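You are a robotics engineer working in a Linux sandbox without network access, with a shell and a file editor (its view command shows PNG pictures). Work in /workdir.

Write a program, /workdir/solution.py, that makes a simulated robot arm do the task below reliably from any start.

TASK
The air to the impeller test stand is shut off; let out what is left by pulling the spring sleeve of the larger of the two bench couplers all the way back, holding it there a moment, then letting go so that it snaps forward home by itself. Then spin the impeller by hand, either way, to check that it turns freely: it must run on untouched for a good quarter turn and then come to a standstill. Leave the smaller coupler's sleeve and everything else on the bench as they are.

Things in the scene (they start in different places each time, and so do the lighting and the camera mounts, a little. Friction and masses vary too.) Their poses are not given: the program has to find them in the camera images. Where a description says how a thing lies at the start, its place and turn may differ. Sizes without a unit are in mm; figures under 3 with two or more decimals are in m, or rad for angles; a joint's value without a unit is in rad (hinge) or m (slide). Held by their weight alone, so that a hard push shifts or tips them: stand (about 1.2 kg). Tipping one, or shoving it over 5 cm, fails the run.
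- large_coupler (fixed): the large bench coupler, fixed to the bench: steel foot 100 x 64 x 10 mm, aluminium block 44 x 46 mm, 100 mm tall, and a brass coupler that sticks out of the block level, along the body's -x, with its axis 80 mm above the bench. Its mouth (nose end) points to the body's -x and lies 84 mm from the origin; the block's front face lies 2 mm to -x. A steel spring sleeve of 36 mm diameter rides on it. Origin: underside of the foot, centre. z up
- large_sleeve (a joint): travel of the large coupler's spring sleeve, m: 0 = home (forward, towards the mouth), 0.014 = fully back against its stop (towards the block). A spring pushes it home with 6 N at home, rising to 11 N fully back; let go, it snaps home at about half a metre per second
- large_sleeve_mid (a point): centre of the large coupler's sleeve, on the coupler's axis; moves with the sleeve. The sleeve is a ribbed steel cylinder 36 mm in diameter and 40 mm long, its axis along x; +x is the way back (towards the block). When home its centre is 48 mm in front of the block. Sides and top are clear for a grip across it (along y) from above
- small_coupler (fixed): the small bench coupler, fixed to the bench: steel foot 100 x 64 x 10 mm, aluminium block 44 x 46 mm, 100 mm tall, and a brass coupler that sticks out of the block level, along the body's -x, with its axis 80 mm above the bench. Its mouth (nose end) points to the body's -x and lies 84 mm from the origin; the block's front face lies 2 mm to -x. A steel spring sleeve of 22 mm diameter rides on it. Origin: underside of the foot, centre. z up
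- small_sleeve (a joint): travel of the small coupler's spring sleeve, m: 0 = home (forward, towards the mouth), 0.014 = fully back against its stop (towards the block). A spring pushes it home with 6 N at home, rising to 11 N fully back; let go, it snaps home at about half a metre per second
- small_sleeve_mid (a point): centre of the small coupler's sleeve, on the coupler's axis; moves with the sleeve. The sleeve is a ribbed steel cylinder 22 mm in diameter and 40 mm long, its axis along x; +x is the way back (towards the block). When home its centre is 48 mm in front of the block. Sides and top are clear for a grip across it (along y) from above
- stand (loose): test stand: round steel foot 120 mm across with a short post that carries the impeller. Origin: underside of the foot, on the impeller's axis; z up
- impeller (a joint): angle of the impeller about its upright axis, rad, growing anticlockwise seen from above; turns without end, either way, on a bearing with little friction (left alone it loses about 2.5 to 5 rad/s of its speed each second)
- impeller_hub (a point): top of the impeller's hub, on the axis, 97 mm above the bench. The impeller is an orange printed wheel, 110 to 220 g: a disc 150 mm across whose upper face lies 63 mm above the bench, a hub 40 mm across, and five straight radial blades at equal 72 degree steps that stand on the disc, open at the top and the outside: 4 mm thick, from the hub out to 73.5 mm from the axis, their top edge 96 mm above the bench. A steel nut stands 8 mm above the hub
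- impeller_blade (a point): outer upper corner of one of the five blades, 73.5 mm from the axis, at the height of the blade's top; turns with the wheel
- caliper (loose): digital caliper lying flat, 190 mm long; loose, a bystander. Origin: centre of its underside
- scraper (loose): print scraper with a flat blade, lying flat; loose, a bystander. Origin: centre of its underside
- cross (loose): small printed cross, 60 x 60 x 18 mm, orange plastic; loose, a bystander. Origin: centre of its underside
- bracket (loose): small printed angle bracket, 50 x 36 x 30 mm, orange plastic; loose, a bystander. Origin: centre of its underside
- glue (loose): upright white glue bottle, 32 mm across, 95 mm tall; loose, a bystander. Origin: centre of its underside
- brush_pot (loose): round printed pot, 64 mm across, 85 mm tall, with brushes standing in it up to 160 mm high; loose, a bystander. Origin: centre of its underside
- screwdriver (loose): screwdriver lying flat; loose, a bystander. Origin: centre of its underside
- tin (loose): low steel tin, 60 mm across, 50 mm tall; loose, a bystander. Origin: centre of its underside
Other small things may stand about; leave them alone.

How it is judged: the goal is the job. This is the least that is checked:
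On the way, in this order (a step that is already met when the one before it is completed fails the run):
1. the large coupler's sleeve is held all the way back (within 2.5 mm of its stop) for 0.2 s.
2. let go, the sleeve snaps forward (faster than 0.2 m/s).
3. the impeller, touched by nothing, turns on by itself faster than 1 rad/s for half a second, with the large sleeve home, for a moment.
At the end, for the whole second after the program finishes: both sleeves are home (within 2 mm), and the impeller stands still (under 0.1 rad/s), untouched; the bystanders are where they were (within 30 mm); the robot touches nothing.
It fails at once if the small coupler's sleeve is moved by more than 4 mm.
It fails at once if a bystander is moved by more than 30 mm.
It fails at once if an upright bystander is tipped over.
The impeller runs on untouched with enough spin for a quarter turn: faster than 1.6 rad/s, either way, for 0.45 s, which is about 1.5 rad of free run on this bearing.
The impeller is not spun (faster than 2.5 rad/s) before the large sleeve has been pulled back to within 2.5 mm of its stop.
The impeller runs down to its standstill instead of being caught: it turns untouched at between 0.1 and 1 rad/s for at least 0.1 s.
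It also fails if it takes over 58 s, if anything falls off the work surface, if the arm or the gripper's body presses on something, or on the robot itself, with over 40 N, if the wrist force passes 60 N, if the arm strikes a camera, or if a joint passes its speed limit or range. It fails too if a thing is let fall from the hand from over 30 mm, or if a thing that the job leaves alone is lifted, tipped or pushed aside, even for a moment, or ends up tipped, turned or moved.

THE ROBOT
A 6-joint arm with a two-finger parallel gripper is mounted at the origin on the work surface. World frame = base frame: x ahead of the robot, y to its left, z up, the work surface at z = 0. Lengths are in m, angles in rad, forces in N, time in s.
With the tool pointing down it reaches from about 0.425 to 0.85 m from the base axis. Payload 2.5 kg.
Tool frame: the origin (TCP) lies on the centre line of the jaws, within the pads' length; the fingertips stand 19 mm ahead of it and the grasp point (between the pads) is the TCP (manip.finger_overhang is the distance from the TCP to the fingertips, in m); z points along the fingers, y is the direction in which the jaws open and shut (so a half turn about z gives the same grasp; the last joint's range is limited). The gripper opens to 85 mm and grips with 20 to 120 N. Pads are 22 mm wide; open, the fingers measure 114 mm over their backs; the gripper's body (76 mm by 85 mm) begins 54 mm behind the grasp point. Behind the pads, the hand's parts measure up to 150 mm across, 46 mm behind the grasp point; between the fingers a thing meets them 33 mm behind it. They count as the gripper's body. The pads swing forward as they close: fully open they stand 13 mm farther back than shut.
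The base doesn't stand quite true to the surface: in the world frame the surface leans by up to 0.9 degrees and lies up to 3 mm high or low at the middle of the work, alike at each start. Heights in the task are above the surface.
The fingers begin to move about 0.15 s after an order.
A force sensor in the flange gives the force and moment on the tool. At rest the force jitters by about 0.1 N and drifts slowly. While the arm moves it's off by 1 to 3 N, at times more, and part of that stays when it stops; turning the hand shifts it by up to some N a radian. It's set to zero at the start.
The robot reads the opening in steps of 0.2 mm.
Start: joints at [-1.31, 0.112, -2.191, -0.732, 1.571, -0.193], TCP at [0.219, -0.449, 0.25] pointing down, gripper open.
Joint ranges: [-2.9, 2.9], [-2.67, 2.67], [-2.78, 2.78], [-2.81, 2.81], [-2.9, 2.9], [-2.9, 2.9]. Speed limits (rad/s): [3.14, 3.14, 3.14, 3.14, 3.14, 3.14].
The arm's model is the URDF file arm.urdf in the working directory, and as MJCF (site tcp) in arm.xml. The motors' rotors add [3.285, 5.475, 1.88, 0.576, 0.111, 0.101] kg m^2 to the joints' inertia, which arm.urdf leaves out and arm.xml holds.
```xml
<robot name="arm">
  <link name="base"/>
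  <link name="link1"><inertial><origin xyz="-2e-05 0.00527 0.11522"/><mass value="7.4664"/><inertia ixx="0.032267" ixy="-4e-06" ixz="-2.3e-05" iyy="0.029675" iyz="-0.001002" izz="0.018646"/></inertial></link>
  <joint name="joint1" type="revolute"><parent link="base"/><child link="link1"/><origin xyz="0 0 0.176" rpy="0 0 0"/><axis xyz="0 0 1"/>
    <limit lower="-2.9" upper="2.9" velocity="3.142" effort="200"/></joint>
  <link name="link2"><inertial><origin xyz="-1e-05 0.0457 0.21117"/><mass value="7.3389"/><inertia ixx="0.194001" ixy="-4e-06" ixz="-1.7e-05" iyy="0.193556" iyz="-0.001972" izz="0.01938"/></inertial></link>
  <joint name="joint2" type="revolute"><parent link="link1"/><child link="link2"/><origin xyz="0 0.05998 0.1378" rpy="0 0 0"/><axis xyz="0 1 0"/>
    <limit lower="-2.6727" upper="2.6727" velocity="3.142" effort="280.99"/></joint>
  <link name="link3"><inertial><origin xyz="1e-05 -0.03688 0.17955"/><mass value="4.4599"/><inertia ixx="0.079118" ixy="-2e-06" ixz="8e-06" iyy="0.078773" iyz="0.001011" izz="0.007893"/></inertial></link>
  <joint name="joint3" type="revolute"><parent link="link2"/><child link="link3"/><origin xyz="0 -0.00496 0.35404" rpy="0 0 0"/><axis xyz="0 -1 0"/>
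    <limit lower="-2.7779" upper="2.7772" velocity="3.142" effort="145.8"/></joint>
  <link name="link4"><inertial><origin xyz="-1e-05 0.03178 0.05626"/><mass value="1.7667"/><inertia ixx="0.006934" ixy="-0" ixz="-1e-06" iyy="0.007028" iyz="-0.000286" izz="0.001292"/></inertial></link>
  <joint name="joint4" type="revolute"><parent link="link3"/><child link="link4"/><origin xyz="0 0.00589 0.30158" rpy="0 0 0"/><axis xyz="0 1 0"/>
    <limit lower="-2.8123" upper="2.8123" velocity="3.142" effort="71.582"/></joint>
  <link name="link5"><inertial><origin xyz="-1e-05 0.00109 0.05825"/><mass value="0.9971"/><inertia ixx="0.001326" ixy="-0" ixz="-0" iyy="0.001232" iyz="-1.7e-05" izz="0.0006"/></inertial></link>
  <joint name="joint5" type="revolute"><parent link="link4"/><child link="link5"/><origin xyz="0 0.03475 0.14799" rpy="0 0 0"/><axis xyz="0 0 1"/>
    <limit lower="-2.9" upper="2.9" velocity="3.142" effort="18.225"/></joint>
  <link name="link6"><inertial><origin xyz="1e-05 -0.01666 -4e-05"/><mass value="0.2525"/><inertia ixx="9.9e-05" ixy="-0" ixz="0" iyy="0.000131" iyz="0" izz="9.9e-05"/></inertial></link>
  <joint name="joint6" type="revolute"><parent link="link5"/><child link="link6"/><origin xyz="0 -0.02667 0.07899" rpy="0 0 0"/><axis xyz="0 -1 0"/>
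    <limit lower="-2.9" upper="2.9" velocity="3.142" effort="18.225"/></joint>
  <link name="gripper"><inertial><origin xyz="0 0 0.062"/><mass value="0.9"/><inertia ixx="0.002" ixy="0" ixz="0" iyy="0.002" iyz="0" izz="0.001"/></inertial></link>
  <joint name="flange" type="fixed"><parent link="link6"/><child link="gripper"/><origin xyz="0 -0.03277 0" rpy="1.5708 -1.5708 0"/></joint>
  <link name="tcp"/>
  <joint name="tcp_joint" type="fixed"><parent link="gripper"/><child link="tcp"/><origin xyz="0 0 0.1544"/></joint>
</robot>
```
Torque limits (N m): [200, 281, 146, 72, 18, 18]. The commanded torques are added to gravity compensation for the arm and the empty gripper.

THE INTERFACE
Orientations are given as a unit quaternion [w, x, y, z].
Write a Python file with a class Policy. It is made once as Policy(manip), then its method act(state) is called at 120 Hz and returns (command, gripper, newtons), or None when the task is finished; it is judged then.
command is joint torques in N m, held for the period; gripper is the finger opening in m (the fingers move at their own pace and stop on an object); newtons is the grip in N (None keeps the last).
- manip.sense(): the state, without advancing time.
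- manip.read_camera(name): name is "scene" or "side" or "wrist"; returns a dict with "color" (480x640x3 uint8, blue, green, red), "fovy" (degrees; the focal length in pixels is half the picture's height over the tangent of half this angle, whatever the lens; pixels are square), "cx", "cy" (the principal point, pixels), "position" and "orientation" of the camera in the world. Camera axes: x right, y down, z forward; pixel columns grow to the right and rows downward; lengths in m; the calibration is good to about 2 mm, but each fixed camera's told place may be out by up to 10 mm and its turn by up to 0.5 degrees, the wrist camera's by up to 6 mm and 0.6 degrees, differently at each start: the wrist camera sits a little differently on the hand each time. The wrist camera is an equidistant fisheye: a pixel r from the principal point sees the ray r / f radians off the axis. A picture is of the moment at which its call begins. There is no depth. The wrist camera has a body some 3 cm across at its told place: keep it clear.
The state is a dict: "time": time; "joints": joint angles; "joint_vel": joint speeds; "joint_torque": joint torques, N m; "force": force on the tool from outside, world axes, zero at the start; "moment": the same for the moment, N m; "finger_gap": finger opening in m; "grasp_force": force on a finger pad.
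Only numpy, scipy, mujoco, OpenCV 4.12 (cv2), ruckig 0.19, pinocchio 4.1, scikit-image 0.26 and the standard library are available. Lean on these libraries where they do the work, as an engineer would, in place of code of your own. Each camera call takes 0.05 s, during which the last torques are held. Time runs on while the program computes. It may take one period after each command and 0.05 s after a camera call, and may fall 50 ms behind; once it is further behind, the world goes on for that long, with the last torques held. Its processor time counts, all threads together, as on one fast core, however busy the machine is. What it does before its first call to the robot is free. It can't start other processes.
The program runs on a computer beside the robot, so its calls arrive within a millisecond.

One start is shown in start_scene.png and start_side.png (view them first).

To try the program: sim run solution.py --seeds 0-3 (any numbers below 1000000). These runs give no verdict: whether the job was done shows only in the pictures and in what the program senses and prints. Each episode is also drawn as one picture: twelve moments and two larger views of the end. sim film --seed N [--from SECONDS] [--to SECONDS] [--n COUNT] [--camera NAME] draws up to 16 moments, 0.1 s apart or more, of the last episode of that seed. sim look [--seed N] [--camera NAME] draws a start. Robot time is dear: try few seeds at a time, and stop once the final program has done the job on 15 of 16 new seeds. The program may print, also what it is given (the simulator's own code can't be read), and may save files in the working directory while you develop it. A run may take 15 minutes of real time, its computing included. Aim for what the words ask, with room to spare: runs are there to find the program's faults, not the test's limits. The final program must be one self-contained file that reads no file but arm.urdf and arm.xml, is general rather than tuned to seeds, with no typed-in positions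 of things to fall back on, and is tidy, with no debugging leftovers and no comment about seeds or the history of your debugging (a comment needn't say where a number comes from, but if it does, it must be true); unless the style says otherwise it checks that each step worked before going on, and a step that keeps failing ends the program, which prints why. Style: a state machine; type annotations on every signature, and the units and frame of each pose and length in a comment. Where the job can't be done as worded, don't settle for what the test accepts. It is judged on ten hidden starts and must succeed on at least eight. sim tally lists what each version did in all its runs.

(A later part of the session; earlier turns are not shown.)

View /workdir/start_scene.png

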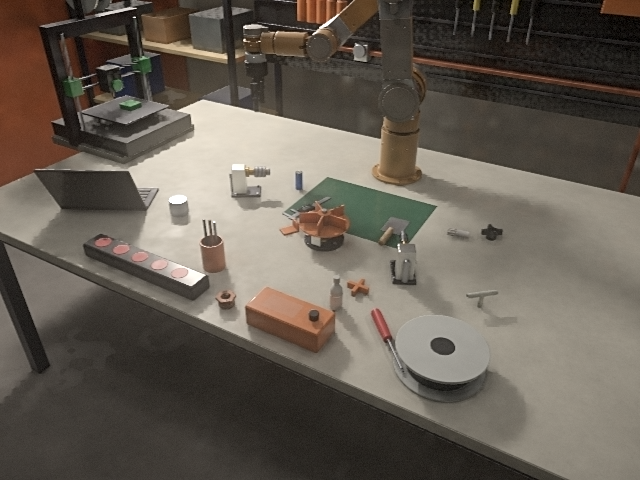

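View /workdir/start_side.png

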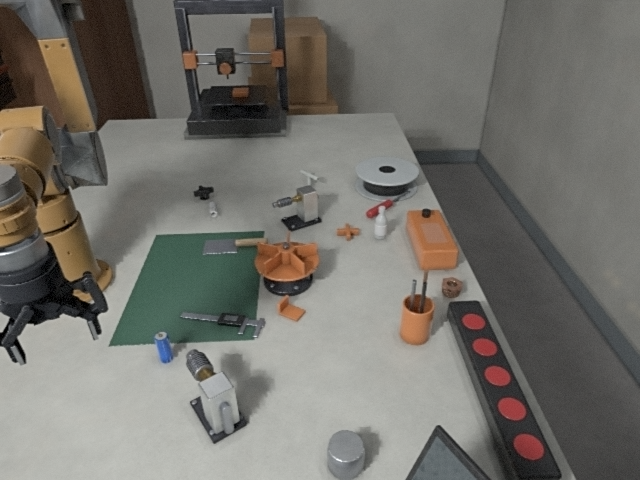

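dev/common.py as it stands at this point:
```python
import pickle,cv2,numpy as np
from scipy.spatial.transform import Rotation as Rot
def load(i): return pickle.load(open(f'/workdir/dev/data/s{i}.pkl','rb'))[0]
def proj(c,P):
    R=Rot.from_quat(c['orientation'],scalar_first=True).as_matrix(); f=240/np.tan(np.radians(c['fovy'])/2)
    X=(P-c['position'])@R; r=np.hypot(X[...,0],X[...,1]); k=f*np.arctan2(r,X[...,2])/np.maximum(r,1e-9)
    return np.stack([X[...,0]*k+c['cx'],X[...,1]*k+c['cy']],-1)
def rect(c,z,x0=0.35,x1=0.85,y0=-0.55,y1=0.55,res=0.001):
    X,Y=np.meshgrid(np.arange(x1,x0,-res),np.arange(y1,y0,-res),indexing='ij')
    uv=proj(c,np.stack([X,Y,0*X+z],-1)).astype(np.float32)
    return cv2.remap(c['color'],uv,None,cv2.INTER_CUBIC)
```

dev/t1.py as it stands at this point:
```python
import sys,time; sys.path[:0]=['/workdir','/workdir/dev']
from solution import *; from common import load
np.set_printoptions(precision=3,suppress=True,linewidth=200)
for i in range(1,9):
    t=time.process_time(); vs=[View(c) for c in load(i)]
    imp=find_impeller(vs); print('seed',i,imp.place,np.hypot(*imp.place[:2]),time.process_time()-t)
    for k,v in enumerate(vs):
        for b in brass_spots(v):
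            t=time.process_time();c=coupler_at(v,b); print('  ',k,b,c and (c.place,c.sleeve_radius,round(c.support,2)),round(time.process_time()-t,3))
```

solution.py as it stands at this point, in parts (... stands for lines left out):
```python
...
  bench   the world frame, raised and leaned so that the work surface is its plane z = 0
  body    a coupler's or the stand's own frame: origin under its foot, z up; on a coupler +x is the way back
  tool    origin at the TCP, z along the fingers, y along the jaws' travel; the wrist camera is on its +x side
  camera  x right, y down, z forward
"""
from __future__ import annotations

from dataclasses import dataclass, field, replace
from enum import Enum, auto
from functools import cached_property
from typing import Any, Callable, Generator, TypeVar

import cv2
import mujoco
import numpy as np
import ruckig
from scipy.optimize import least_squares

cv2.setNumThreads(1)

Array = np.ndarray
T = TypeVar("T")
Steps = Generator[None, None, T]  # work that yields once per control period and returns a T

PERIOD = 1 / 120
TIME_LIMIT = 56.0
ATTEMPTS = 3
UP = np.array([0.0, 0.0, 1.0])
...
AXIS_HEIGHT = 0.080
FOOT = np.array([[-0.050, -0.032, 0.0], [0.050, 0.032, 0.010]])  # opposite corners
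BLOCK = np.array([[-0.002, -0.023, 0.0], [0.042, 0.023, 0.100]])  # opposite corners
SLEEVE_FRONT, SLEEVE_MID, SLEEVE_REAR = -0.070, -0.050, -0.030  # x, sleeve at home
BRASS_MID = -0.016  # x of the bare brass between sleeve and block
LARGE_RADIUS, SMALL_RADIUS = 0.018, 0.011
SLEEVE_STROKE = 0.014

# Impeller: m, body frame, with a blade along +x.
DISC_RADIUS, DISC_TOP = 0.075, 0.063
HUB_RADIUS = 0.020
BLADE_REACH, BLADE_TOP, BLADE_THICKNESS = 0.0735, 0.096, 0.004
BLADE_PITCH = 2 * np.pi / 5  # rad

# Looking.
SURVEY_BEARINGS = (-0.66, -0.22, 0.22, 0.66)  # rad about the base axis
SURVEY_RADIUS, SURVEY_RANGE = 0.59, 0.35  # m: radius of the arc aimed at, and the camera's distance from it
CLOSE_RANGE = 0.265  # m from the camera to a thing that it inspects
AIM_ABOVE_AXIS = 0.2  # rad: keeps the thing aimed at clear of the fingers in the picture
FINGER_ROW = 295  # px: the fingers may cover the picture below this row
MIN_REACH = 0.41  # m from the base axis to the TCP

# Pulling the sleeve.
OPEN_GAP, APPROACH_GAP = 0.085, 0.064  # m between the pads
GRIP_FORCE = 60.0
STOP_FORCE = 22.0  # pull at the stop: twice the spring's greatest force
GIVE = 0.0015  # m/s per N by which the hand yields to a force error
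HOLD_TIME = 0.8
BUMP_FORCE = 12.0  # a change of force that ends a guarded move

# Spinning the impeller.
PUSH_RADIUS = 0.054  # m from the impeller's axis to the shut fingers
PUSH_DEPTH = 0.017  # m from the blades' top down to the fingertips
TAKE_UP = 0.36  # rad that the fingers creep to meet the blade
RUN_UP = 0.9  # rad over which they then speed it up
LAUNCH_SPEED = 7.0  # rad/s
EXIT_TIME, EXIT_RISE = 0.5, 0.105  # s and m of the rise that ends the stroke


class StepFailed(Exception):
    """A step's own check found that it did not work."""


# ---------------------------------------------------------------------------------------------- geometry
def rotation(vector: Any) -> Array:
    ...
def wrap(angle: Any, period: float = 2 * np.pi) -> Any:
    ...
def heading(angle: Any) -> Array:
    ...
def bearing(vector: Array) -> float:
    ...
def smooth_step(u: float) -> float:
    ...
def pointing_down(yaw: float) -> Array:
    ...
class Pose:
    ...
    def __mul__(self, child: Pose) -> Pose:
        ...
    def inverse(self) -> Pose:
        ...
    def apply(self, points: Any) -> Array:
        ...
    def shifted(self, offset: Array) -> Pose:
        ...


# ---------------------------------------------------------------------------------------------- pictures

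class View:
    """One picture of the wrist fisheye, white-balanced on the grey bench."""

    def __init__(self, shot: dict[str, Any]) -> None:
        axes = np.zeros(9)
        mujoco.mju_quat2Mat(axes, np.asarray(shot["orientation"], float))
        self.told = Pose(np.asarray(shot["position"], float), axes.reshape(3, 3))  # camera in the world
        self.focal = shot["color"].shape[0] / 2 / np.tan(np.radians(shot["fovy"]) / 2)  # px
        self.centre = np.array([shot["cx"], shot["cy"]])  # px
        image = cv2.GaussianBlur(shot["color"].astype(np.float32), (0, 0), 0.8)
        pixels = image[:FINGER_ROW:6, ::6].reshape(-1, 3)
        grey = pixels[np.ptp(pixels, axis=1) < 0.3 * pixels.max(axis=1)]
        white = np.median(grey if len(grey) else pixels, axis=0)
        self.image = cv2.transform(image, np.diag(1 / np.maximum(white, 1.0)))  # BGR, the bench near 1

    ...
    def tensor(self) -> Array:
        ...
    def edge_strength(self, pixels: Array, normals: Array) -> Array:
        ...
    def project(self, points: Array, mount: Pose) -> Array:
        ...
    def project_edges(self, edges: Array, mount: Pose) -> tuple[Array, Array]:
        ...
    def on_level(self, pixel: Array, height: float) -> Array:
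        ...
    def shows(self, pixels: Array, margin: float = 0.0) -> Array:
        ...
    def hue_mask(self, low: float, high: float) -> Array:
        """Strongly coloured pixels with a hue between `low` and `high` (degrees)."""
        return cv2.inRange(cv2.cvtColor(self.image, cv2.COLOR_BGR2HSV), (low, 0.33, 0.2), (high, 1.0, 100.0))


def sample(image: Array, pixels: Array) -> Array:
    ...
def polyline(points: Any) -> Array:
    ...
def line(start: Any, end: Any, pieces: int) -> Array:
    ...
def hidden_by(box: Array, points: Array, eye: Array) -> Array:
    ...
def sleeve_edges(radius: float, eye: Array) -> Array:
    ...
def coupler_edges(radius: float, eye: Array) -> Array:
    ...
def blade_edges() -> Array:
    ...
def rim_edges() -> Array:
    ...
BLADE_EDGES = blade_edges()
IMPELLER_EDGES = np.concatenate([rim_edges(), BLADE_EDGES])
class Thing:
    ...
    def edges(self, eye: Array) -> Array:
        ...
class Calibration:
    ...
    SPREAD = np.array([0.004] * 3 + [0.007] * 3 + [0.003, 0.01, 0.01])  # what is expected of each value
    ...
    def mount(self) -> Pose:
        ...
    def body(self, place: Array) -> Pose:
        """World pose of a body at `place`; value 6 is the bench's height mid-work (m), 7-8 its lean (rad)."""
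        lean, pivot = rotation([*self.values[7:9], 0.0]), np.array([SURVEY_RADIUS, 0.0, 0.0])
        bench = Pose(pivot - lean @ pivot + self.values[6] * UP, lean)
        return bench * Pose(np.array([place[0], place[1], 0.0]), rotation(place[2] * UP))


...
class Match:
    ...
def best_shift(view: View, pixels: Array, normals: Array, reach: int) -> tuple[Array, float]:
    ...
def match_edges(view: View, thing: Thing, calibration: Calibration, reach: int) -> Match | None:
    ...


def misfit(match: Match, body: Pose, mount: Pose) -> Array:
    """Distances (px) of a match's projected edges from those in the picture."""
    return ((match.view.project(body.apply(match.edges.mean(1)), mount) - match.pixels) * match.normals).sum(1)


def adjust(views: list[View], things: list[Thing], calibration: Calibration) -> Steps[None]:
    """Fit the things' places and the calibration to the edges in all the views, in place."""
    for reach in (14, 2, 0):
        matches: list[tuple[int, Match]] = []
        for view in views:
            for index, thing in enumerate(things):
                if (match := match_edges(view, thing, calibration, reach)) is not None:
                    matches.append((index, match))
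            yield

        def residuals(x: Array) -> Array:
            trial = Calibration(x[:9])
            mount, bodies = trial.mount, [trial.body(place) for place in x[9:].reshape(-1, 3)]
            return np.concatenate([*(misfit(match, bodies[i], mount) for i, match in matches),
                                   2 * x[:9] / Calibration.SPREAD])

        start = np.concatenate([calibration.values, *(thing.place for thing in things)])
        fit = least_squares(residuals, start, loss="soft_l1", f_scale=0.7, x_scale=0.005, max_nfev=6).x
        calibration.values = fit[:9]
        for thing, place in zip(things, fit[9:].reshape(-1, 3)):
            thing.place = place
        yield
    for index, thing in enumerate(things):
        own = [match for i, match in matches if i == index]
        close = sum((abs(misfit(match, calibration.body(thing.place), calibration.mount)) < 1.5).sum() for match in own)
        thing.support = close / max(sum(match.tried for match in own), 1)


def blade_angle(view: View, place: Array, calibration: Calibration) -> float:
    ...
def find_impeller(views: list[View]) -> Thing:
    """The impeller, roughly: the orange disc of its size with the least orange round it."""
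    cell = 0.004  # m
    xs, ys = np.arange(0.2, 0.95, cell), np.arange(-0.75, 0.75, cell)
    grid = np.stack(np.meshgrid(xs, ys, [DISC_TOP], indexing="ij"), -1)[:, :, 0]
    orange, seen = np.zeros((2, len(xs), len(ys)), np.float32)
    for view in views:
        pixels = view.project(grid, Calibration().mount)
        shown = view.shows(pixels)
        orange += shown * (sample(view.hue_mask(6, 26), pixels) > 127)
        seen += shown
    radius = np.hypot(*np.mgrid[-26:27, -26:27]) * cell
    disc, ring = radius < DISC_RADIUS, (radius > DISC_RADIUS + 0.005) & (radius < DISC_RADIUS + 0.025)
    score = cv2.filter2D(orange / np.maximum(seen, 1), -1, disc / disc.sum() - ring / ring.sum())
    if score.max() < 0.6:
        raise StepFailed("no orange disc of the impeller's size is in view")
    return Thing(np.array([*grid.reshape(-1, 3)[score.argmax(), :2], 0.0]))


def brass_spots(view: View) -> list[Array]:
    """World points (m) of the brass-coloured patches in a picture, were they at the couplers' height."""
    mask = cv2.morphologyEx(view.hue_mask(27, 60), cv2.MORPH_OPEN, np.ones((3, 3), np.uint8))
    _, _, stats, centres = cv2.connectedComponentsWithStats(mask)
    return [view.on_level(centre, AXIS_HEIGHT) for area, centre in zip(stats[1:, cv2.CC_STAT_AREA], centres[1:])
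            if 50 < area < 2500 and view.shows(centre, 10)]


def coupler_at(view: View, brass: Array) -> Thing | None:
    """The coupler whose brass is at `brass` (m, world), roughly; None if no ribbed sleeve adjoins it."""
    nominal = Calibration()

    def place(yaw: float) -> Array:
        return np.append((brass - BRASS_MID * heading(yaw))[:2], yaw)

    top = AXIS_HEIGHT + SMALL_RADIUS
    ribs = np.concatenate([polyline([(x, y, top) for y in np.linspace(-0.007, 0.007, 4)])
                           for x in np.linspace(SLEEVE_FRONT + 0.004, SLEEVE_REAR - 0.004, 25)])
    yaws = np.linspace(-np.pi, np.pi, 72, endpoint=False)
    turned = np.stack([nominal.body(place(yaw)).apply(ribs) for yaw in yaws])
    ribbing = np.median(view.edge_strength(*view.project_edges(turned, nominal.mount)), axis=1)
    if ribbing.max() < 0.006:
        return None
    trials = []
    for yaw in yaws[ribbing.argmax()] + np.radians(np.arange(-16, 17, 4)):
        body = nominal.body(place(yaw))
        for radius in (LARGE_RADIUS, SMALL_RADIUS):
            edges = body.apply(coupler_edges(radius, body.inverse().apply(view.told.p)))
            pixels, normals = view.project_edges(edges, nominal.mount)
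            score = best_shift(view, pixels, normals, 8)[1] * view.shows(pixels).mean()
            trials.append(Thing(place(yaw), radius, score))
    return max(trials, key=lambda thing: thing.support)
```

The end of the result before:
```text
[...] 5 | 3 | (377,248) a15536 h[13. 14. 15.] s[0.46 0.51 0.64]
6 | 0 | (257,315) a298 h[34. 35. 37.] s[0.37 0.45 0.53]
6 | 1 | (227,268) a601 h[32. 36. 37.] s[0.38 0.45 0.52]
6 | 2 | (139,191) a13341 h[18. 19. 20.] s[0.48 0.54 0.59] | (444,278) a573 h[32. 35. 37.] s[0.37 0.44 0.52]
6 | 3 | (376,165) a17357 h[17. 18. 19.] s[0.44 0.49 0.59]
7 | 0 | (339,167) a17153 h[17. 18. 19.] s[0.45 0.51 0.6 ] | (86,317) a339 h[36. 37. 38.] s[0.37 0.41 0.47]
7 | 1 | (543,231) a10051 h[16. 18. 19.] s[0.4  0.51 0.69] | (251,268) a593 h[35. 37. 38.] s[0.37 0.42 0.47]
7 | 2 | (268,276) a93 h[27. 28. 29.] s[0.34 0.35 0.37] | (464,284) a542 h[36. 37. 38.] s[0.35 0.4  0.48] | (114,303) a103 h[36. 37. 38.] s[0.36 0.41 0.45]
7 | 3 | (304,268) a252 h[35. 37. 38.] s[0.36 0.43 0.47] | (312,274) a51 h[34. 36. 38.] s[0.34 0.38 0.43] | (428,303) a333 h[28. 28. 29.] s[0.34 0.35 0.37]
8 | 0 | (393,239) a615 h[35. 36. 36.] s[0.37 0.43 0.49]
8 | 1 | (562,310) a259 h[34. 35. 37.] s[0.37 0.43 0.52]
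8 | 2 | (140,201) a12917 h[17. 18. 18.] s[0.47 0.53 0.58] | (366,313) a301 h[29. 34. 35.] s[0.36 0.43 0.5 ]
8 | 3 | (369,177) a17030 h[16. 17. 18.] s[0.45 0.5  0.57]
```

```bash
cd /workdir; sed -i 's/(low, 0.33, 0.2)/(low, 0.23, 0.12)/; s/hue_mask(6, 26)/hue_mask(6, 25)/; s/hue_mask(27, 60)/hue_mask(26, 55)/' solution.py
sed 's/    if ribbing.max() < 0.006:/    print("      rib",ribbing.max().round(4),yaws[ribbing.argmax()].round(2),np.median(ribbing).round(4),end="")\n    if ribbing.max() < 0.00:/' solution.py > dev/solution.py; sed -i "s#\['/workdir','/workdir/dev'\]#['/workdir/dev']#" dev/t1.py; python3 dev/t1.py; rm dev/solution.py
```

```text
seed 1 [ 0.504 -0.206  0.   ] 0.544474058151534 0.031854649999999984
      rib 0.0023 0.96 0.0   2 [0.458 0.325 0.08 ] (array([0.471, 0.335, 0.681]), 0.018, np.float64(0.49)) 0.016
      rib 0.013 0.61 0.0018   3 [0.455 0.319 0.08 ] (array([0.467, 0.329, 0.681]), 0.018, np.float64(0.65)) 0.014
seed 2 [0.652 0.002 0.   ] 0.6520030674774471 0.024437880000000023
      rib 0.0131 -0.7 0.0   0 [ 0.382 -0.381  0.08 ] (array([ 0.396, -0.389, -0.489]), 0.018, np.float64(0.53)) 0.014
      rib 0.0013 -1.83 0.0   2 [0.466 0.315 0.08 ] (array([ 0.459,  0.301, -2.042]), 0.018, np.float64(0.14)) 0.014
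      rib 0.0173 -0.79 0.0007   3 [0.473 0.307 0.08 ] (array([ 0.485,  0.296, -0.716]), 0.011, np.float64(0.64)) 0.013
seed 3 [ 0.576 -0.394  0.   ] 0.697862450630495 0.02429896999999992
      rib 0.0008 1.05 0.0   1 [0.657 0.043 0.08 ] (array([0.663, 0.058, 1.187]), 0.018, np.float64(0.23)) 0.014
      rib 0.0092 -2.09 0.0002   2 [0.656 0.041 0.08 ] (array([ 0.65 ,  0.026, -1.955]), 0.011, np.float64(0.22)) 0.013
      rib 0.0015 -1.66 0.0   2 [0.477 0.237 0.08 ] (array([ 0.475,  0.221, -1.728]), 0.018, np.float64(0.16)) 0.012
      rib 0.0138 -1.05 0.0   3 [0.659 0.039 0.08 ] (array([ 0.671,  0.028, -0.768]), 0.011, np.float64(0.26)) 0.014
      rib 0.011 -0.26 0.0   3 [0.486 0.231 0.08 ] (array([ 0.501,  0.226, -0.332]), 0.018, np.float64(0.52)) 0.012
seed 4 [0.864 0.138 0.   ] 0.8749514272232495 0.02275324000000012
      rib 0.0064 -0.52 0.0009   0 [ 0.576 -0.38   0.08 ] (array([ 0.591, -0.386, -0.384]), 0.018, np.float64(0.57)) 0.014
      rib 0.0025 -1.57 0.0   1 [ 0.574 -0.379  0.08 ] (array([ 0.573, -0.395, -1.641]), 0.018, np.float64(0.22)) 0.014
      rib 0.003 -0.35 0.0   3 [0.399 0.388 0.08 ] (array([ 0.415,  0.383, -0.279]), 0.011, np.float64(0.68)) 0.014
seed 5 [0.492 0.242 0.   ] 0.5482955407442237 0.02429076000000019
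      rib 0.013 -1.92 0.0   0 [ 0.548 -0.248  0.08 ] (array([ 0.543, -0.263, -1.92 ]), 0.018, np.float64(0.38)) 0.014
      rib 0.0035 -0.44 0.0   1 [ 0.549 -0.242  0.08 ] (array([ 0.564, -0.248, -0.367]), 0.011, np.float64(0.62)) 0.013
seed 6 [0.56  0.298 0.   ] 0.6343532139116195 0.022844859999999967
      rib 0.0112 -0.17 0.0002   1 [ 0.532 -0.031  0.08 ] (array([ 0.548, -0.034, -0.175]), 0.018, np.float64(0.49)) 0.014
      rib 0.0012 0.44 0.0   2 [0.505 0.097 0.08 ] (array([0.517, 0.108, 0.716]), 0.011, np.float64(0.1)) 0.013
      rib 0.0106 -0.35 0.0   2 [ 0.535 -0.034  0.08 ] (array([ 0.551, -0.037, -0.209]), 0.018, np.float64(0.44)) 0.012
seed 7 [ 0.496 -0.382  0.   ] 0.6260511161239153 0.023944469999999995
      rib 0.011 -0.52 0.0003   1 [ 0.528 -0.055  0.08 ] (array([ 0.542, -0.063, -0.524]), 0.018, np.float64(0.54)) 0.014
      rib 0.0103 -0.44 0.0002   2 [ 0.533 -0.059  0.08 ] (array([ 0.547, -0.066, -0.506]), 0.018, np.float64(0.48)) 0.014
      rib 0.0052 0.26 0.0   3 [0.438 0.295 0.08 ] (array([0.453, 0.3  , 0.332]), 0.011, np.float64(0.61)) 0.013
seed 8 [0.548 0.294 0.   ] 0.6218842335997922 0.02405908999999995
      rib 0.0121 0.0 0.0003   0 [ 0.411 -0.386  0.08 ] (array([ 0.427, -0.387, -0.07 ]), 0.018, np.float64(0.63)) 0.014
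```

```bash
cd /workdir; python3 - <<'EOF'
s=open('solution.py').read()
a=s.index("def coupler_at(")
s=s[:a]+'''def coupler_at(view: View, brass: Array) -> Steps[Thing]:
    """The coupler that best explains the edges round a brass patch at `brass` (m, world), roughly."""
    nominal = Calibration()
    trials = []
    for yaw in np.linspace(-np.pi, np.pi, 72, endpoint=False):
        place = np.append((brass - BRASS_MID * heading(yaw))[:2], yaw)
        body = nominal.body(place)
        for radius in (LARGE_RADIUS, SMALL_RADIUS):
            edges = body.apply(coupler_edges(radius, body.inverse().apply(view.told.p)))
            trials.append(Thing(place, radius, best_shift(view, *view.project_edges(edges, nominal.mount), 6)[1]))
        if len(trials) % 24 == 0:
            yield
    return max(trials, key=lambda thing: thing.support)


def find_couplers(views: list[View]) -> Steps[list[Thing]]:
    """Both couplers, roughly. Each brass patch is tried in the picture that sees it most nearly from above."""
    spots = sorted(((view, spot) for view in views for spot in brass_spots(view)),
                   key=lambda pair: np.linalg.norm(pair[0].told.p - pair[1]))
    found: list[Thing] = []
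    for view, spot in spots:
        if all(np.linalg.norm(spot[:2] - other.place[:2]) > 0.06 for other in found):
            coupler = yield from coupler_at(view, spot)
            if coupler.support > 0.38:
                found.append(coupler)
    if len(found) < 2:
        raise StepFailed(f"{len(found)} of the 2 couplers found")
    return sorted(found, key=lambda thing: -thing.support)[:2]


def largeness(views: list[View], coupler: Thing, calibration: Calibration) -> float:
    """How much better a large sleeve's outline fits this coupler than a small one's, from -1 to 1."""
    body, votes = calibration.body(coupler.place), []
    for view in views:
        eye = body.inverse().apply(view.told.p)
        large, small = (view.project_edges(body.apply(sleeve_edges(radius, eye)), calibration.mount)
                        for radius in (LARGE_RADIUS, SMALL_RADIUS))
        if view.shows(large[0], 5).all():
            votes.append(best_shift(view, *large, 1)[1] - best_shift(view, *small, 1)[1])
    return float(np.mean(votes)) if votes else 0.0


def sleeve_shift(before: View, after: View, body: Pose, mount: Pose) -> float:
    """How far back (m) the large sleeve has moved between two pictures taken from the same place."""
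    strip = np.stack(np.meshgrid(np.linspace(SLEEVE_FRONT - 0.004, SLEEVE_REAR + 0.008, 105),
                                 np.linspace(-0.006, 0.006, 7), [AXIS_HEIGHT + LARGE_RADIUS]), -1)[:, :, 0]
    reference = sample(before.image, before.project(body.apply(strip), mount))
    shifts = np.arange(-0.003, SLEEVE_STROKE + 0.002, 0.00025)
    moved = (sample(after.image, after.project(body.apply(strip + (shift, 0, 0)), mount)) for shift in shifts)
    return float(shifts[np.argmin([np.abs(patch - reference).mean() for patch in moved])])


# ---------------------------------------------------------------------------------------------- arm

class Arm:
    """The arm's model and its joint servo."""

    FIRM, SOFT = 30.0, 5.0  # rad/s: the servo's bandwidth; the soft one stays stable through camera calls
    INTEGRAL_RATE = 4.0  # 1/s

    def __init__(self) -> None:
        self.model = mujoco.MjModel.from_xml_path("arm.xml")
        self.model.opt.gravity[:] = 0  # the robot compensates gravity itself
        self.data = mujoco.MjData(self.model)
        self.target = np.zeros((3, 6))  # joint angles, speeds and accelerations to track
        self.firm = False
        self.bias = np.zeros(6)  # N m: the integral term

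    def tcp(self, joints: Array) -> Pose:
        """World pose of the tool frame."""
        self.data.qpos[:] = joints
        mujoco.mj_kinematics(self.model, self.data)
        return Pose(self.data.site_xpos[0].copy(), self.data.site_xmat[0].reshape(3, 3).copy())

    def solve(self, goal: Pose) -> Array:
        """Joint angles near the present target that put the tool at `goal` (world)."""
        joints, jacobian = self.target[0].copy(), np.zeros((6, 6))
        for _ in range(60):
            now = self.tcp(joints)
            error = np.append(goal.p - now.p, Rotation.from_matrix(goal.R @ now.R.T).as_rotvec())
            if np.linalg.norm(error) < 1e-7:
                if np.all(abs(joints) < self.model.jnt_range[:, 1] - 0.05):
                    return joints
                break
            mujoco.mj_comPos(self.model, self.data)
            mujoco.mj_jacSite(self.model, self.data, jacobian[:3], jacobian[3:], 0)
            step = np.linalg.solve(jacobian.T @ jacobian + 1e-6 * np.eye(6), jacobian.T @ error)
            joints += step / max(1.0, abs(step).max() / 0.3)
        raise StepFailed(f"the arm cannot reach {goal.p.round(3)}")

    def track(self, joints: Any, speeds: Any = 0.0, accelerations: Any = 0.0) -> None:
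        """Set the servo's target for this period."""
        self.target[0], self.target[1], self.target[2] = joints, speeds, accelerations
        self.firm = True

    def rest(self) -> None:
        """Hold the present target softly, so that control periods may be missed."""
        self.target[1:] = 0
        self.firm = False

    def torques(self, joints: Array, speeds: Array) -> Array:
        """Computed-torque control (N m), with an integral term against joint friction."""
        self.data.qpos[:], self.data.qvel[:] = joints, speeds
        mujoco.mj_forward(self.model, self.data)
        inertia = np.zeros((6, 6))
        mujoco.mj_fullM(self.model, self.data, inertia)
        rate = self.FIRM if self.firm else self.SOFT
        spring = inertia @ (self.target[0] - joints) * rate ** 2
        if self.firm:
            self.bias += self.INTEGRAL_RATE * PERIOD * spring
        damping = 1.7 * rate * (self.target[1] - speeds)
        return spring + inertia @ (self.target[2] + damping) + self.data.qfrc_bias + self.bias


def plan(start: Array, goal: Array, speed: Array, acceleration: Array) -> ruckig.Trajectory:
    """A jerk-limited straight move from rest to rest, within limits given for each coordinate."""
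    request = ruckig.InputParameter(len(start))
    request.current_position, request.target_position = list(start), list(goal)
    request.max_velocity, request.max_acceleration = list(speed), list(acceleration)
    request.max_jerk = list(10 * acceleration)
    request.synchronization = ruckig.Synchronization.Phase
    trajectory = ruckig.Trajectory(len(start))
    ruckig.Ruckig(len(start)).calculate(request, trajectory)
    return trajectory


@dataclass(frozen=True)
class Stroke:
    """Path of the shut fingers that spins the impeller: creep up to a blade, drive it round, fly off upwards."""
    centre: Array  # m, world: the point of the impeller's axis that is level with the TCP
    start: float  # rad: direction from the axis in which the fingers go down, midway between two blades
    sense: int  # +1 for anticlockwise

    TAKE_UP_TIME = 0.8
    LAUNCH_TIME = TAKE_UP_TIME + 2 * RUN_UP / LAUNCH_SPEED
    DURATION = LAUNCH_TIME + EXIT_TIME

    @property
    def launch(self) -> float:
        """Direction (rad) from the axis in which the fingers leave the blade."""
        return self.start + self.sense * (TAKE_UP + RUN_UP)

    def point(self, t: float) -> Array:
        """The TCP's place (m, world) at `t` s."""
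        u = np.clip((t - self.TAKE_UP_TIME) / (self.LAUNCH_TIME - self.TAKE_UP_TIME), 0, 1)
        turned = TAKE_UP * smooth_step(t / self.TAKE_UP_TIME) + RUN_UP * (u - np.sin(np.pi * u) / np.pi)
        u = np.clip((t - self.LAUNCH_TIME) / EXIT_TIME, 0, 1)
        flown = LAUNCH_SPEED * PUSH_RADIUS * EXIT_TIME / 2 * (u + np.sin(np.pi * u) / np.pi)
        return (self.centre + PUSH_RADIUS * heading(self.start + self.sense * turned)
                + flown * heading(self.launch + self.sense * np.pi / 2) + EXIT_RISE * smooth_step(u) * UP)


def choose_stroke(centre: Array, blade: float) -> Stroke:
    """The stroke within reach that keeps best to the robot's side of the impeller; `blade` is a blade's angle (rad)."""
    strokes = [Stroke(centre, blade + (k + 0.5) * BLADE_PITCH, sense) for k in range(5) for sense in (1, -1)]
    for stroke in sorted(strokes, key=lambda option: abs(wrap(option.launch - bearing(-centre)))):
        if all(np.hypot(*stroke.point(t)[:2]) > MIN_REACH for t in np.linspace(0, Stroke.DURATION, 25)):
            return stroke
    raise StepFailed("the impeller stands too near the robot")


# ---------------------------------------------------------------------------------------------- the job

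class State(Enum):
    SURVEY = auto()
    INSPECT_COUPLER = auto()
    GRIP_SLEEVE = auto()
    PULL_SLEEVE = auto()
    RELEASE_SLEEVE = auto()
    INSPECT_IMPELLER = auto()
    SPIN_IMPELLER = auto()
    WATCH_IMPELLER = auto()
    DONE = auto()


class Policy:
    """A state machine. Each state checks its own work and returns the next state, or raises StepFailed."""

    def __init__(self, manip: Any) -> None:
        self.manip = manip
        self.arm = Arm()
        self.gap = OPEN_GAP
        self.sensed: dict[str, Any] = {}
        self.camera: Pose  # the told wrist camera in the tool frame
        self.calibration = Calibration()
        self.views: list[View] = []  # the pictures that the places and the calibration are fitted to
        self.large: Thing
        self.small: Thing
        self.impeller: Thing
        self.hover: Pose  # world: the tool above the large sleeve, where the last of the views was taken
        self.zero_force = np.zeros(3)  # the force reading just before the sleeve is gripped
        self.stroke: Stroke
        # For each state: its work, and the state to try again from if that fails.
        self.states: dict[State, tuple[Callable[[], Steps[State]], State]] = {
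            State.SURVEY: (self.survey, State.SURVEY),
            State.INSPECT_COUPLER: (self.inspect_coupler, State.SURVEY),
            State.GRIP_SLEEVE: (self.grip_sleeve, State.INSPECT_COUPLER),
            State.PULL_SLEEVE: (self.pull_sleeve, State.INSPECT_COUPLER),
            State.RELEASE_SLEEVE: (self.release_sleeve, State.INSPECT_COUPLER),
            State.INSPECT_IMPELLER: (self.inspect_impeller, State.INSPECT_IMPELLER),
            State.SPIN_IMPELLER: (self.spin_impeller, State.INSPECT_IMPELLER),
            State.WATCH_IMPELLER: (self.watch_impeller, State.INSPECT_IMPELLER),
        }
        self.machine = self.run()

    def act(self, state: dict[str, Any]) -> tuple[Array, float, float] | None:
        self.sensed = state
        if self.now > TIME_LIMIT:
            self.report("giving up: out of time")
            return None
        try:
            next(self.machine)
        except StopIteration:
            return None
        return self.arm.torques(np.asarray(state["joints"]), np.asarray(state["joint_vel"])), self.gap, GRIP_FORCE

    def run(self) -> Steps[None]:
        self.arm.target[0] = self.sensed["joints"]
        self.camera = self.tool.inverse() * (yield from self.picture()).told
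        state, failures = State.SURVEY, Counter()
        while state is not State.DONE:
            work, retry = self.states[state]
            try:
                state = yield from work()
            except StepFailed as reason:
                self.report(f"{state.name} failed: {reason}")
                yield from self.back_off()
                failures[state] += 1
                if failures[state] == ATTEMPTS:
                    self.report(f"giving up: {state.name} failed {ATTEMPTS} times")
                    return
                state = retry
        self.report("done")

    # ------------------------------------------------------------------------------------------ states

    def survey(self) -> Steps[State]:
        """Look over the bench; find the impeller and the couplers, and tell the large one from the small."""
        self.views, self.calibration = [], Calibration()
        for angle, radius in SURVEY_AIMS:
            self.views.append((yield from self.look_at(radius * heading(angle) + AXIS_HEIGHT * UP, angle, SURVEY_RANGE)))
        self.impeller = find_impeller(self.views)
        yield
        nearest = min(self.views, key=lambda view: np.linalg.norm(view.told.p[:2] - self.impeller.place[:2]))
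        self.impeller.place[2] = blade_angle(nearest, self.impeller.place, self.calibration)
        couplers = yield from find_couplers(self.views)
        yield from adjust(self.views, [*couplers, self.impeller], self.calibration)
        sizes = [largeness(self.views, coupler, self.calibration) for coupler in couplers]
        if np.ptp(sizes) < 0.15:
            raise StepFailed("the two couplers look the same size")
        self.small, self.large = (couplers[i] for i in np.argsort(sizes))
        self.small.sleeve_radius, self.large.sleeve_radius = SMALL_RADIUS, LARGE_RADIUS
        return State.INSPECT_COUPLER

    def inspect_coupler(self) -> Steps[State]:
        """Look at the large coupler from three sides, which also shows how the camera sits on the hand."""
        brass = self.calibration.body(self.large.place).apply((BRASS_MID, 0, AXIS_HEIGHT))
        yaw = self.large.place[2]
        side = np.copysign(1.3, wrap(yaw - bearing(brass)))
        for turn, tilt in ((bearing(brass) - side, 0.25), (bearing(brass) + side, -0.25), (yaw, 0.0)):
            self.views.append((yield from self.look_at(brass, turn, CLOSE_RANGE, tilt)))
        self.hover = self.commanded
        yield from adjust(self.views, [self.large, self.small, self.impeller], self.calibration)
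        if self.large.support < MIN_SUPPORT:
            raise StepFailed(f"only {self.large.support:.0%} of the coupler's edges fit")
        if largeness(self.views[-3:], self.large, self.calibration) <= 0:
            raise StepFailed("from close by this looks like the small coupler")
        return State.GRIP_SLEEVE

    def grip_sleeve(self) -> Steps[State]:
        """Come down over the sleeve and close on it, letting it centre the hand."""
        grasp = self.calibration.body(self.large.place) * Pose(np.array([SLEEVE_MID, 0, AXIS_HEIGHT]), pointing_down(0))
        self.gap = APPROACH_GAP
        yield from self.descend(grasp, 0.05)
        self.zero_force = yield from self.steady_force()
        self.gap = 0.0
        start = self.now
        while self.now < start + 0.9:
            yield from self.yield_to_force(None)
        if abs(self.sensed["finger_gap"] - 2 * LARGE_RADIUS) > 0.004:
            raise StepFailed(f"the fingers stopped {self.sensed['finger_gap'] * 1e3:.1f} mm apart")
        return State.PULL_SLEEVE

    def pull_sleeve(self) -> Steps[State]:
        """Pull the sleeve back until its stop is felt, and hold it there."""
        home, start, slack_at = self.tool, self.now, self.now
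        while self.now < slack_at + HOLD_TIME:
            pull = yield from self.yield_to_force(STOP_FORCE)
            travel = home.R[:, 0] @ (self.tool.p - home.p)
            if pull < 0.8 * STOP_FORCE:
                slack_at = self.now
            if travel > SLEEVE_STROKE + 0.006 or self.now > start + 5:
                raise StepFailed(f"no stop felt in {travel * 1e3:.1f} mm: the grip slips")
        if travel < SLEEVE_STROKE - 0.0015:
            raise StepFailed(f"the sleeve sticks after {travel * 1e3:.1f} mm")
        self.report(f"sleeve held at its stop: {travel * 1e3:.1f} mm back, {pull:.1f} N")
        return State.RELEASE_SLEEVE

    def release_sleeve(self) -> Steps[State]:
        """Open the fingers with the hand still, so that the spring alone takes the sleeve home."""
        self.gap = APPROACH_GAP
        yield from self.wait(0.6)
        if self.sensed["finger_gap"] < 2 * LARGE_RADIUS + 0.012:
            raise StepFailed("the fingers did not open")
        yield from self.move_straight(self.commanded.p + 0.06 * UP, 0.25)
        yield from self.move_to(self.hover)
        view = yield from self.picture()
        shift = sleeve_shift(self.views[-1], view, self.calibration.body(self.large.place), self.calibration.mount)
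        if abs(shift) > 0.0015:
            raise StepFailed(f"the sleeve stays {shift * 1e3:.1f} mm from home")
        self.report(f"sleeve seen home, within {abs(shift) * 1e3:.1f} mm")
        return State.INSPECT_IMPELLER

    def inspect_impeller(self) -> Steps[State]:
        """Find the impeller's axis and blades from close by, and plan the stroke."""
        self.gap = 0.0
        hub = self.calibration.body(self.impeller.place).apply(DISC_TOP * UP)
        view = yield from self.look_at(hub, bearing(hub), CLOSE_RANGE + 0.025)
        self.impeller.place[2] = blade_angle(view, self.impeller.place, self.calibration)
        yield from adjust([view], [self.impeller], self.calibration, calibrate=False)
        if self.impeller.support < MIN_SUPPORT:
            raise StepFailed(f"only {self.impeller.support:.0%} of the impeller's edges fit")
        height = BLADE_TOP - PUSH_DEPTH + self.manip.finger_overhang
        self.stroke = choose_stroke(self.calibration.body(self.impeller.place).apply(height * UP), self.impeller.place[2])
        return State.SPIN_IMPELLER

    def spin_impeller(self) -> Steps[State]:
        """Put the shut fingers between two blades and fling the wheel round."""
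        axes = pointing_down(bearing(self.stroke.centre))
        yield from self.descend(Pose(self.stroke.point(0), axes), PUSH_DEPTH + 0.015)
        yield from self.follow(lambda t: Pose(self.stroke.point(t), axes), Stroke.DURATION, 2 * BUMP_FORCE)
        return State.WATCH_IMPELLER

    def watch_impeller(self) -> Steps[State]:
        """With the hand clear, follow the blades from picture to picture until they stand still."""
        yield from self.wait(0.05)
        times: list[float] = []
        angles: list[float] = []  # rad, growing in the stroke's sense
        while not times or times[-1] < times[0] + 10:
            view = yield from self.picture()
            angle = self.stroke.sense * blade_angle(view, self.impeller.place, self.calibration)
            times.append(view.time)
            angles.append(angles[-1] + 0.3 + wrap(angle - angles[-1] - 0.3, BLADE_PITCH) if angles else angle)
            recent = np.array(angles)[np.array(times) > view.time - STILL_TIME]
            if view.time > times[0] + STILL_TIME and np.ptp(recent) < 0.04:
                break
        else:
            raise StepFailed("the impeller is not seen to stop")
        run = angles[-1] - angles[0]
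        if run < np.pi / 2:
            raise StepFailed(f"the impeller ran on for only {run:.2f} rad")
        self.report(f"impeller ran on for {run:.1f} rad after the hand was clear, and stands still")
        return State.DONE

    def back_off(self) -> Steps[None]:
        """After a failure: let go of the sleeve, if it is held, and rise clear of the bench."""
        self.arm.track(self.sensed["joints"])
        if self.sensed["finger_gap"] > 0.01:
            self.gap = max(self.gap, APPROACH_GAP)
        yield from self.wait(0.6)
        yield from self.move_straight(self.commanded.p + max(SAFE_HEIGHT - self.commanded.p[2], 0.001) * UP, 0.15)

    # ------------------------------------------------------------------------------------------ sensing

    @property
    def now(self) -> float:
        return self.sensed["time"]

    @property
    def tool(self) -> Pose:
        """The tool's measured world pose."""
        return self.arm.tcp(self.sensed["joints"])

    @property
    def commanded(self) -> Pose:
        """The world pose at which the servo aims the tool."""
        return self.arm.tcp(self.arm.target[0])

    def report(self, message: str) -> None:
        print(f"{self.now:5.1f} s  {message}")

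    def picture(self) -> Steps[View]:
        """Take a wrist picture; the arm must be at rest, and is left softly held."""
        self.arm.rest()
        yield
        return View(self.manip.read_camera("wrist"), self.now)

    def steady_force(self) -> Steps[Array]:
        """The force reading (N, world axes) averaged over a short rest."""
        readings = []
        for _ in range(12):
            yield from self.wait(PERIOD / 2)
            readings.append(self.sensed["force"])
        return np.mean(readings, axis=0)

    def look_at(self, point: Array, yaw: float, distance: float, tilt: float = 0.0) -> Steps[View]:
        """Picture `point` (m, world) from `distance` m, tool x at `yaw`, the fingers leaned towards it by `tilt` (rad)."""
        axes = pointing_down(yaw) @ rotation((0, tilt, 0))
        ray = np.array([0, -np.sin(AIM_ABOVE_AXIS), np.cos(AIM_ABOVE_AXIS)])
        place = point - axes @ self.camera.apply(distance * ray)
        place[:2] *= max(1.0, MIN_REACH / np.hypot(*place[:2]))
        place[2] = max(place[2], SAFE_HEIGHT)
        yield from self.move_to(Pose(place, axes))
        return (yield from self.picture())

    # ------------------------------------------------------------------------------------------ motion

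    def wait(self, duration: float) -> Steps[None]:
        """Hold the arm firmly where it is."""
        self.arm.track(self.arm.target[0])
        end = self.now + duration
        while self.now < end:
            yield

    def move_to(self, goal: Pose) -> Steps[None]:
        """Move through free space to a world pose, straight in the joints, and settle."""
        yield
        trajectory = plan(self.arm.target[0], self.arm.solve(goal), JOINT_SPEEDS, JOINT_ACCELERATIONS)
        yield
        start = self.now
        while self.now < start + trajectory.duration + 0.15:
            self.arm.track(*trajectory.at_time(min(self.now - start, trajectory.duration)))
            yield

    def follow(self, path: Callable[[float], Pose], duration: float, guard: float = np.inf) -> Steps[None]:
        """Track world poses given over time; fail if the force changes by more than `guard` (N)."""
        start, force = self.now, np.array(self.sensed["force"])
        while self.now < start + duration + PERIOD:
            if np.linalg.norm(self.sensed["force"] - force) > guard:
                raise StepFailed(f"the hand met something at {self.tool.p.round(3)}")
            before, at, after = (self.arm.solve(path(min(max(self.now - start + k * PERIOD, 0), duration)))
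                                 for k in (-1, 0, 1))
            self.arm.track(at, (after - before) / (2 * PERIOD), (after - 2 * at + before) / PERIOD ** 2)
            yield

    def move_straight(self, goal: Array, speed: float, guard: float = np.inf) -> Steps[None]:
        """Move the TCP along a line to `goal` (m, world) without turning it."""
        start = self.commanded
        trajectory = plan(start.p, goal, np.full(3, speed), np.full(3, 1.0))
        yield from self.follow(lambda t: Pose(np.array(trajectory.at_time(t)[0]), start.R), trajectory.duration, guard)

    def descend(self, goal: Pose, creep: float) -> Steps[None]:
        """Come down to a world pose from straight above, the last `creep` m slowly, feeling for obstacles."""
        yield from self.move_to(goal.shifted((SAFE_HEIGHT - goal.p[2]) * UP))
        yield from self.move_straight(goal.p + creep * UP, 0.15, BUMP_FORCE)
        yield from self.move_straight(goal.p, 0.05, BUMP_FORCE)
        yield from self.wait(0.1)

    def yield_to_force(self, pull: float | None) -> Steps[float]:
        """For one period, give way to sideways forces and seek a `pull` (N) along tool x, or keep x if None.

        Returns the pull that is felt."""
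        pose = self.commanded
        force = pose.R.T @ (self.sensed["force"] - self.zero_force)  # N, tool frame
        error = np.array([0.0 if pull is None else pull + force[0], force[1], force[2]])
        joints = self.arm.solve(pose.shifted(pose.R @ np.clip(GIVE * error, -0.02, 0.02) * PERIOD))
        self.arm.track(joints, (joints - self.arm.target[0]) / PERIOD)
        yield
        return -force[0]
'''
s=s.replace('''def adjust(views: list[View], things: list[Thing], calibration: Calibration) -> Steps[None]:
    """Fit the things' places and the calibration to the edges in all the views, in place."""
''','''def adjust(views: list[View], things: list[Thing], calibration: Calibration, calibrate: bool = True) -> Steps[None]:
    """Fit the things' places, and the calibration if asked, to the edges in all the views; changes them in place."""
    expected = np.zeros(9) if calibrate else calibration.values
    spread = Calibration.SPREAD * (1.0 if calibrate else 0.002)
''').replace("2 * x[:9] / Calibration.SPREAD])","2 * (x[:9] - expected) / spread])")
s=s.replace('''    def __init__(self, shot: dict[str, Any]) -> None:
''','''    def __init__(self, shot: dict[str, Any], time: float) -> None:
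        self.time = time
''')
s=s.replace("from dataclasses import dataclass, field, replace","from collections import Counter\nfrom dataclasses import dataclass, field")
s=s.replace("import least_squares\n","import least_squares\nfrom scipy.spatial.transform import Rotation\n")
s=s.replace('''        axes = np.zeros(9)
        mujoco.mju_quat2Mat(axes, np.asarray(shot["orientation"], float))
''','''        axes = Rotation.from_quat(shot["orientation"], scalar_first=True).as_matrix()
''').replace("axes.reshape(3, 3))  # camera in","axes)  # camera in")
a=s.index("# Looking."); b=s.index("# Pulling the sleeve.")
s=s[:a]+'''# Moving.
JOINT_SPEEDS = np.array([1.2, 1.2, 1.2, 1.5, 1.5, 2.2])
JOINT_ACCELERATIONS = np.array([4.5, 4.0, 4.5, 6.0, 6.0, 8.0])
MIN_REACH, MID_REACH = 0.41, 0.6  # m from the base axis: the TCP's least, and the middle of the work
SAFE_HEIGHT = 0.205  # m: with the TCP this high the fingertips clear the brushes

# Looking.
SURVEY_AIMS = [(0.25 * k, 0.53 if k % 2 else 0.66) for k in range(-3, 4)]  # rad about, and m from, the base axis
SURVEY_RANGE, CLOSE_RANGE = 0.35, 0.265  # m from the camera to the point aimed at
AIM_ABOVE_AXIS = 0.2  # rad: keeps the point aimed at clear of the fingers in the picture
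FINGER_ROW = 295  # px: the fingers may cover the picture below this row
MIN_SUPPORT = 0.45  # share of a thing's edges that must be seen where its fitted pose puts them

'''+s[b:]
s=s.replace("np.array([SURVEY_RADIUS, 0.0, 0.0])","np.array([MID_REACH, 0.0, 0.0])")
s=s.replace("TAKE_UP = 0.36","TAKE_UP = 0.42").replace("RUN_UP = 0.9","RUN_UP = 1.2").replace("LAUNCH_SPEED = 7.0","LAUNCH_SPEED = 8.0")
s=s.replace("EXIT_TIME, EXIT_RISE = 0.5, 0.105  # s and m of the rise that ends the stroke\n","EXIT_TIME, EXIT_RISE = 0.5, 0.11  # s and m of the rise that ends the stroke\nSTILL_TIME = 0.8  # s for which the blades must be seen at rest\n")
s=s.replace('''    score = cv2.filter2D(orange / np.maximum(seen, 1), -1, disc / disc.sum() - ring / ring.sum())
''','''    share = np.where(seen > 0, orange / np.maximum(seen, 1), 0.5)
    score = cv2.filter2D(share, -1, disc / disc.sum() - ring / ring.sum())
''')
open('solution.py','w').write(s)
EOF
cat > dev/t1.py <<'EOF'
import sys,time; sys.path[:0]=['/workdir','/workdir/dev']
from solution import *; from common import load
import solution
np.set_printoptions(precision=4,suppress=True,linewidth=200)
def run(g):
    w=0
    try:
        while True:
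            t=time.process_time(); next(g); w=max(w,time.process_time()-t)
    except StopIteration as e: run.w=w; return e.value
if __name__=='__main__':
  solution.FINGER_ROW=345
  for i in range(1,9):
    vs=[View(c,0) for c in load(i)]; t=time.process_time()
    imp=find_impeller(vs); print('seed',i,imp.place,np.hypot(*imp.place[:2]))
    print([round(run(coupler_at(v,b)).support,2) for v in vs for b in brass_spots(v)])
    t=time.process_time();cs=run(find_couplers(vs)); print(time.process_time()-t,run.w)
    cal=Calibration(); imp.place[2]=blade_angle(min(vs,key=lambda v:np.linalg.norm(v.told.p[:2]-imp.place[:2])),imp.place,cal)
    t=time.process_time();run(adjust(vs,cs+[imp],cal)); print(time.process_time()-t,run.w,cal.values)
    for c in cs: print('  ',c,largeness(vs,c,cal))
    print('  ',imp)
EOF
OMP_NUM_THREADS=1 python3 dev/t1.py
```

```text
seed 1 [ 0.504 -0.206  0.   ] 0.544474058151534
[0.61, 0.63, 0.49, 0.31, 0.66]
0.19429226 0.01632191000000005
0.10178439000000006 0.029660800000000043 [ 0.0014 -0.0021 -0.0007  0.006   0.0023 -0.002  -0.0002  0.0065 -0.0054]
   Thing(place=array([0.4738, 0.331 , 0.6965]), sleeve_radius=0.018, support=np.float64(0.9068627450980392)) 0.5428989165714571
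   Thing(place=array([ 0.5306, -0.0313, -0.4098]), sleeve_radius=0.011, support=np.float64(0.8009478672985783)) -0.5827316852018654
   Thing(place=array([ 0.5053, -0.2103,  0.3034]), sleeve_radius=None, support=np.float64(0.8473684210526315))
seed 2 [0.652 0.002 0.   ] 0.6520030674774471
[0.64, 0.26, 0.68, 0.28, 0.61, 0.64, 0.28]
0.31727046000000003 0.016797139999999988
0.09990374000000002 0.03426202999999983 [ 0.001  -0.008  -0.0037 -0.0011  0.0018 -0.0015 -0.0008  0.0023 -0.0041]
   Thing(place=array([ 0.4927,  0.2999, -0.7036]), sleeve_radius=0.011, support=np.float64(0.9)) -0.6489909075453884
   Thing(place=array([ 0.4024, -0.3975, -0.5077]), sleeve_radius=0.018, support=np.float64(0.9076923076923077)) 0.7380763977673644
   Thing(place=array([0.6605, 0.0013, 0.6948]), sleeve_radius=None, support=np.float64(0.7893772893772893))
seed 3 [ 0.576 -0.39   0.   ] 0.6956119607942348
[0.72, 0.21, 0.61, 0.27, 0.63, 0.71, 0.57, 0.28]
0.3172399499999998 0.01654548
0.09164138999999993 0.02671300000000043 [ 0.0013 -0.0044 -0.0013  0.0016  0.0016 -0.0021 -0.0004  0.0064 -0.0024]
   Thing(place=array([ 0.6751,  0.0395, -0.1707]), sleeve_radius=0.011, support=np.float64(0.9009287925696594)) -0.4919774840622433
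   Thing(place=array([ 0.5039,  0.2282, -0.3349]), sleeve_radius=0.018, support=np.float64(0.7735849056603774)) 0.36606234420362793
   Thing(place=array([ 0.5802, -0.3983,  1.0277]), sleeve_radius=None, support=np.float64(0.7631578947368421))
seed 4 [0.524 0.034 0.   ] 0.5251018948737476
[0.54, 0.66, 0.4, 0.25, 0.6, 0.66, 0.27]
0.3181821199999999 0.01603336000000022
0.07924964000000001 0.024823790000000123 [-0.0063 -0.0008 -0.0057  0.0058  0.0102 -0.0032 -0.0014 -0.0004 -0.0046]
   Thing(place=array([ 0.4182,  0.387 , -0.2884]), sleeve_radius=0.011, support=np.float64(0.8828828828828829)) -0.8106923417770422
   Thing(place=array([ 0.594 , -0.3839, -0.3689]), sleeve_radius=0.018, support=np.float64(0.8125)) 0.24918170678148432
   Thing(place=array([0.5255, 0.0356, 0.915 ]), sleeve_radius=None, support=np.float64(0.7541899441340782))
seed 5 [0.492 0.238 0.   ] 0.546541855670726
[0.57, 0.63, 0.7, 0.57, 0.26]
0.19529192999999978 0.015696240000000472
0.0954775200000002 0.0319101100000001 [ 0.0011 -0.0001 -0.0048  0.0038  0.0016 -0.0016 -0.0011  0.0069 -0.0065]
   Thing(place=array([ 0.5648, -0.2518, -0.3465]), sleeve_radius=0.011, support=np.float64(0.9021406727828746)) -0.67883402181997
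   Thing(place=array([ 0.5019,  0.0585, -0.4539]), sleeve_radius=0.018, support=np.float64(0.7032967032967034)) 0.0
   Thing(place=array([0.4929, 0.2412, 0.9724]), sleeve_radius=None, support=np.float64(0.7473684210526316))
seed 6 [0.56  0.298 0.   ] 0.6343532139116195
[0.56, 0.65, 0.62, 0.19, 0.53, 0.28, 0.61, 0.27]
0.32663171 0.01674503000000005
0.09555054000000052 0.027010049999999453 [-0.0005 -0.0018  0.0003  0.0155 -0.0008  0.0008  0.0003  0.0124 -0.0094]
   Thing(place=array([ 0.5591, -0.0347, -0.1963]), sleeve_radius=0.018, support=np.float64(0.7740863787375415)) 0.5365311847618598
   Thing(place=array([ 0.4472, -0.2418, -0.4165]), sleeve_radius=0.018, support=np.float64(0.7878787878787878)) 0.0
   Thing(place=array([0.5654, 0.2997, 0.1593]), sleeve_radius=None, support=np.float64(0.781578947368421))
seed 7 [ 0.496 -0.382  0.   ] 0.6260511161239153
[0.66, 0.67, 0.25, 0.3, 0.6, 0.64, 0.7, 0.25]
0.32452682999999993 0.016132899999999673
0.09785079000000074 0.03311433000000008 [-0.0007 -0.0034 -0.0023  0.0092  0.0053  0.0021 -0.0006  0.0007 -0.0049]
   Thing(place=array([0.4614, 0.305 , 0.3232]), sleeve_radius=0.011, support=np.float64(0.8)) -0.7706441529983502
   Thing(place=array([ 0.551 , -0.0676, -0.5178]), sleeve_radius=0.018, support=np.float64(0.85)) 0.6625082993404934
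   Thing(place=array([ 0.5019, -0.3887,  0.346 ]), sleeve_radius=None, support=np.float64(0.7921052631578948))
seed 8 [0.548 0.294 0.   ] 0.6218842335997922
[0.62, 0.7, 0.48, 0.51, 0.33, 0.32]
0.25082179999999976 0.01572107999999961
0.09336849999999952 0.0291717199999999 [ 0.0018 -0.0095 -0.0024 -0.005  -0.0058 -0.012  -0.0006  0.0077  0.0039]
   Thing(place=array([ 0.4368, -0.3894, -0.0186]), sleeve_radius=0.018, support=np.float64(0.8857142857142857)) 0.7885238663132847
   Thing(place=array([ 0.509 ,  0.0284, -0.3939]), sleeve_radius=0.011, support=np.float64(0.8324607329842932)) 0.0
   Thing(place=array([0.5516, 0.2988, 0.8915]), sleeve_radius=None, support=np.float64(0.8368421052631579))
```

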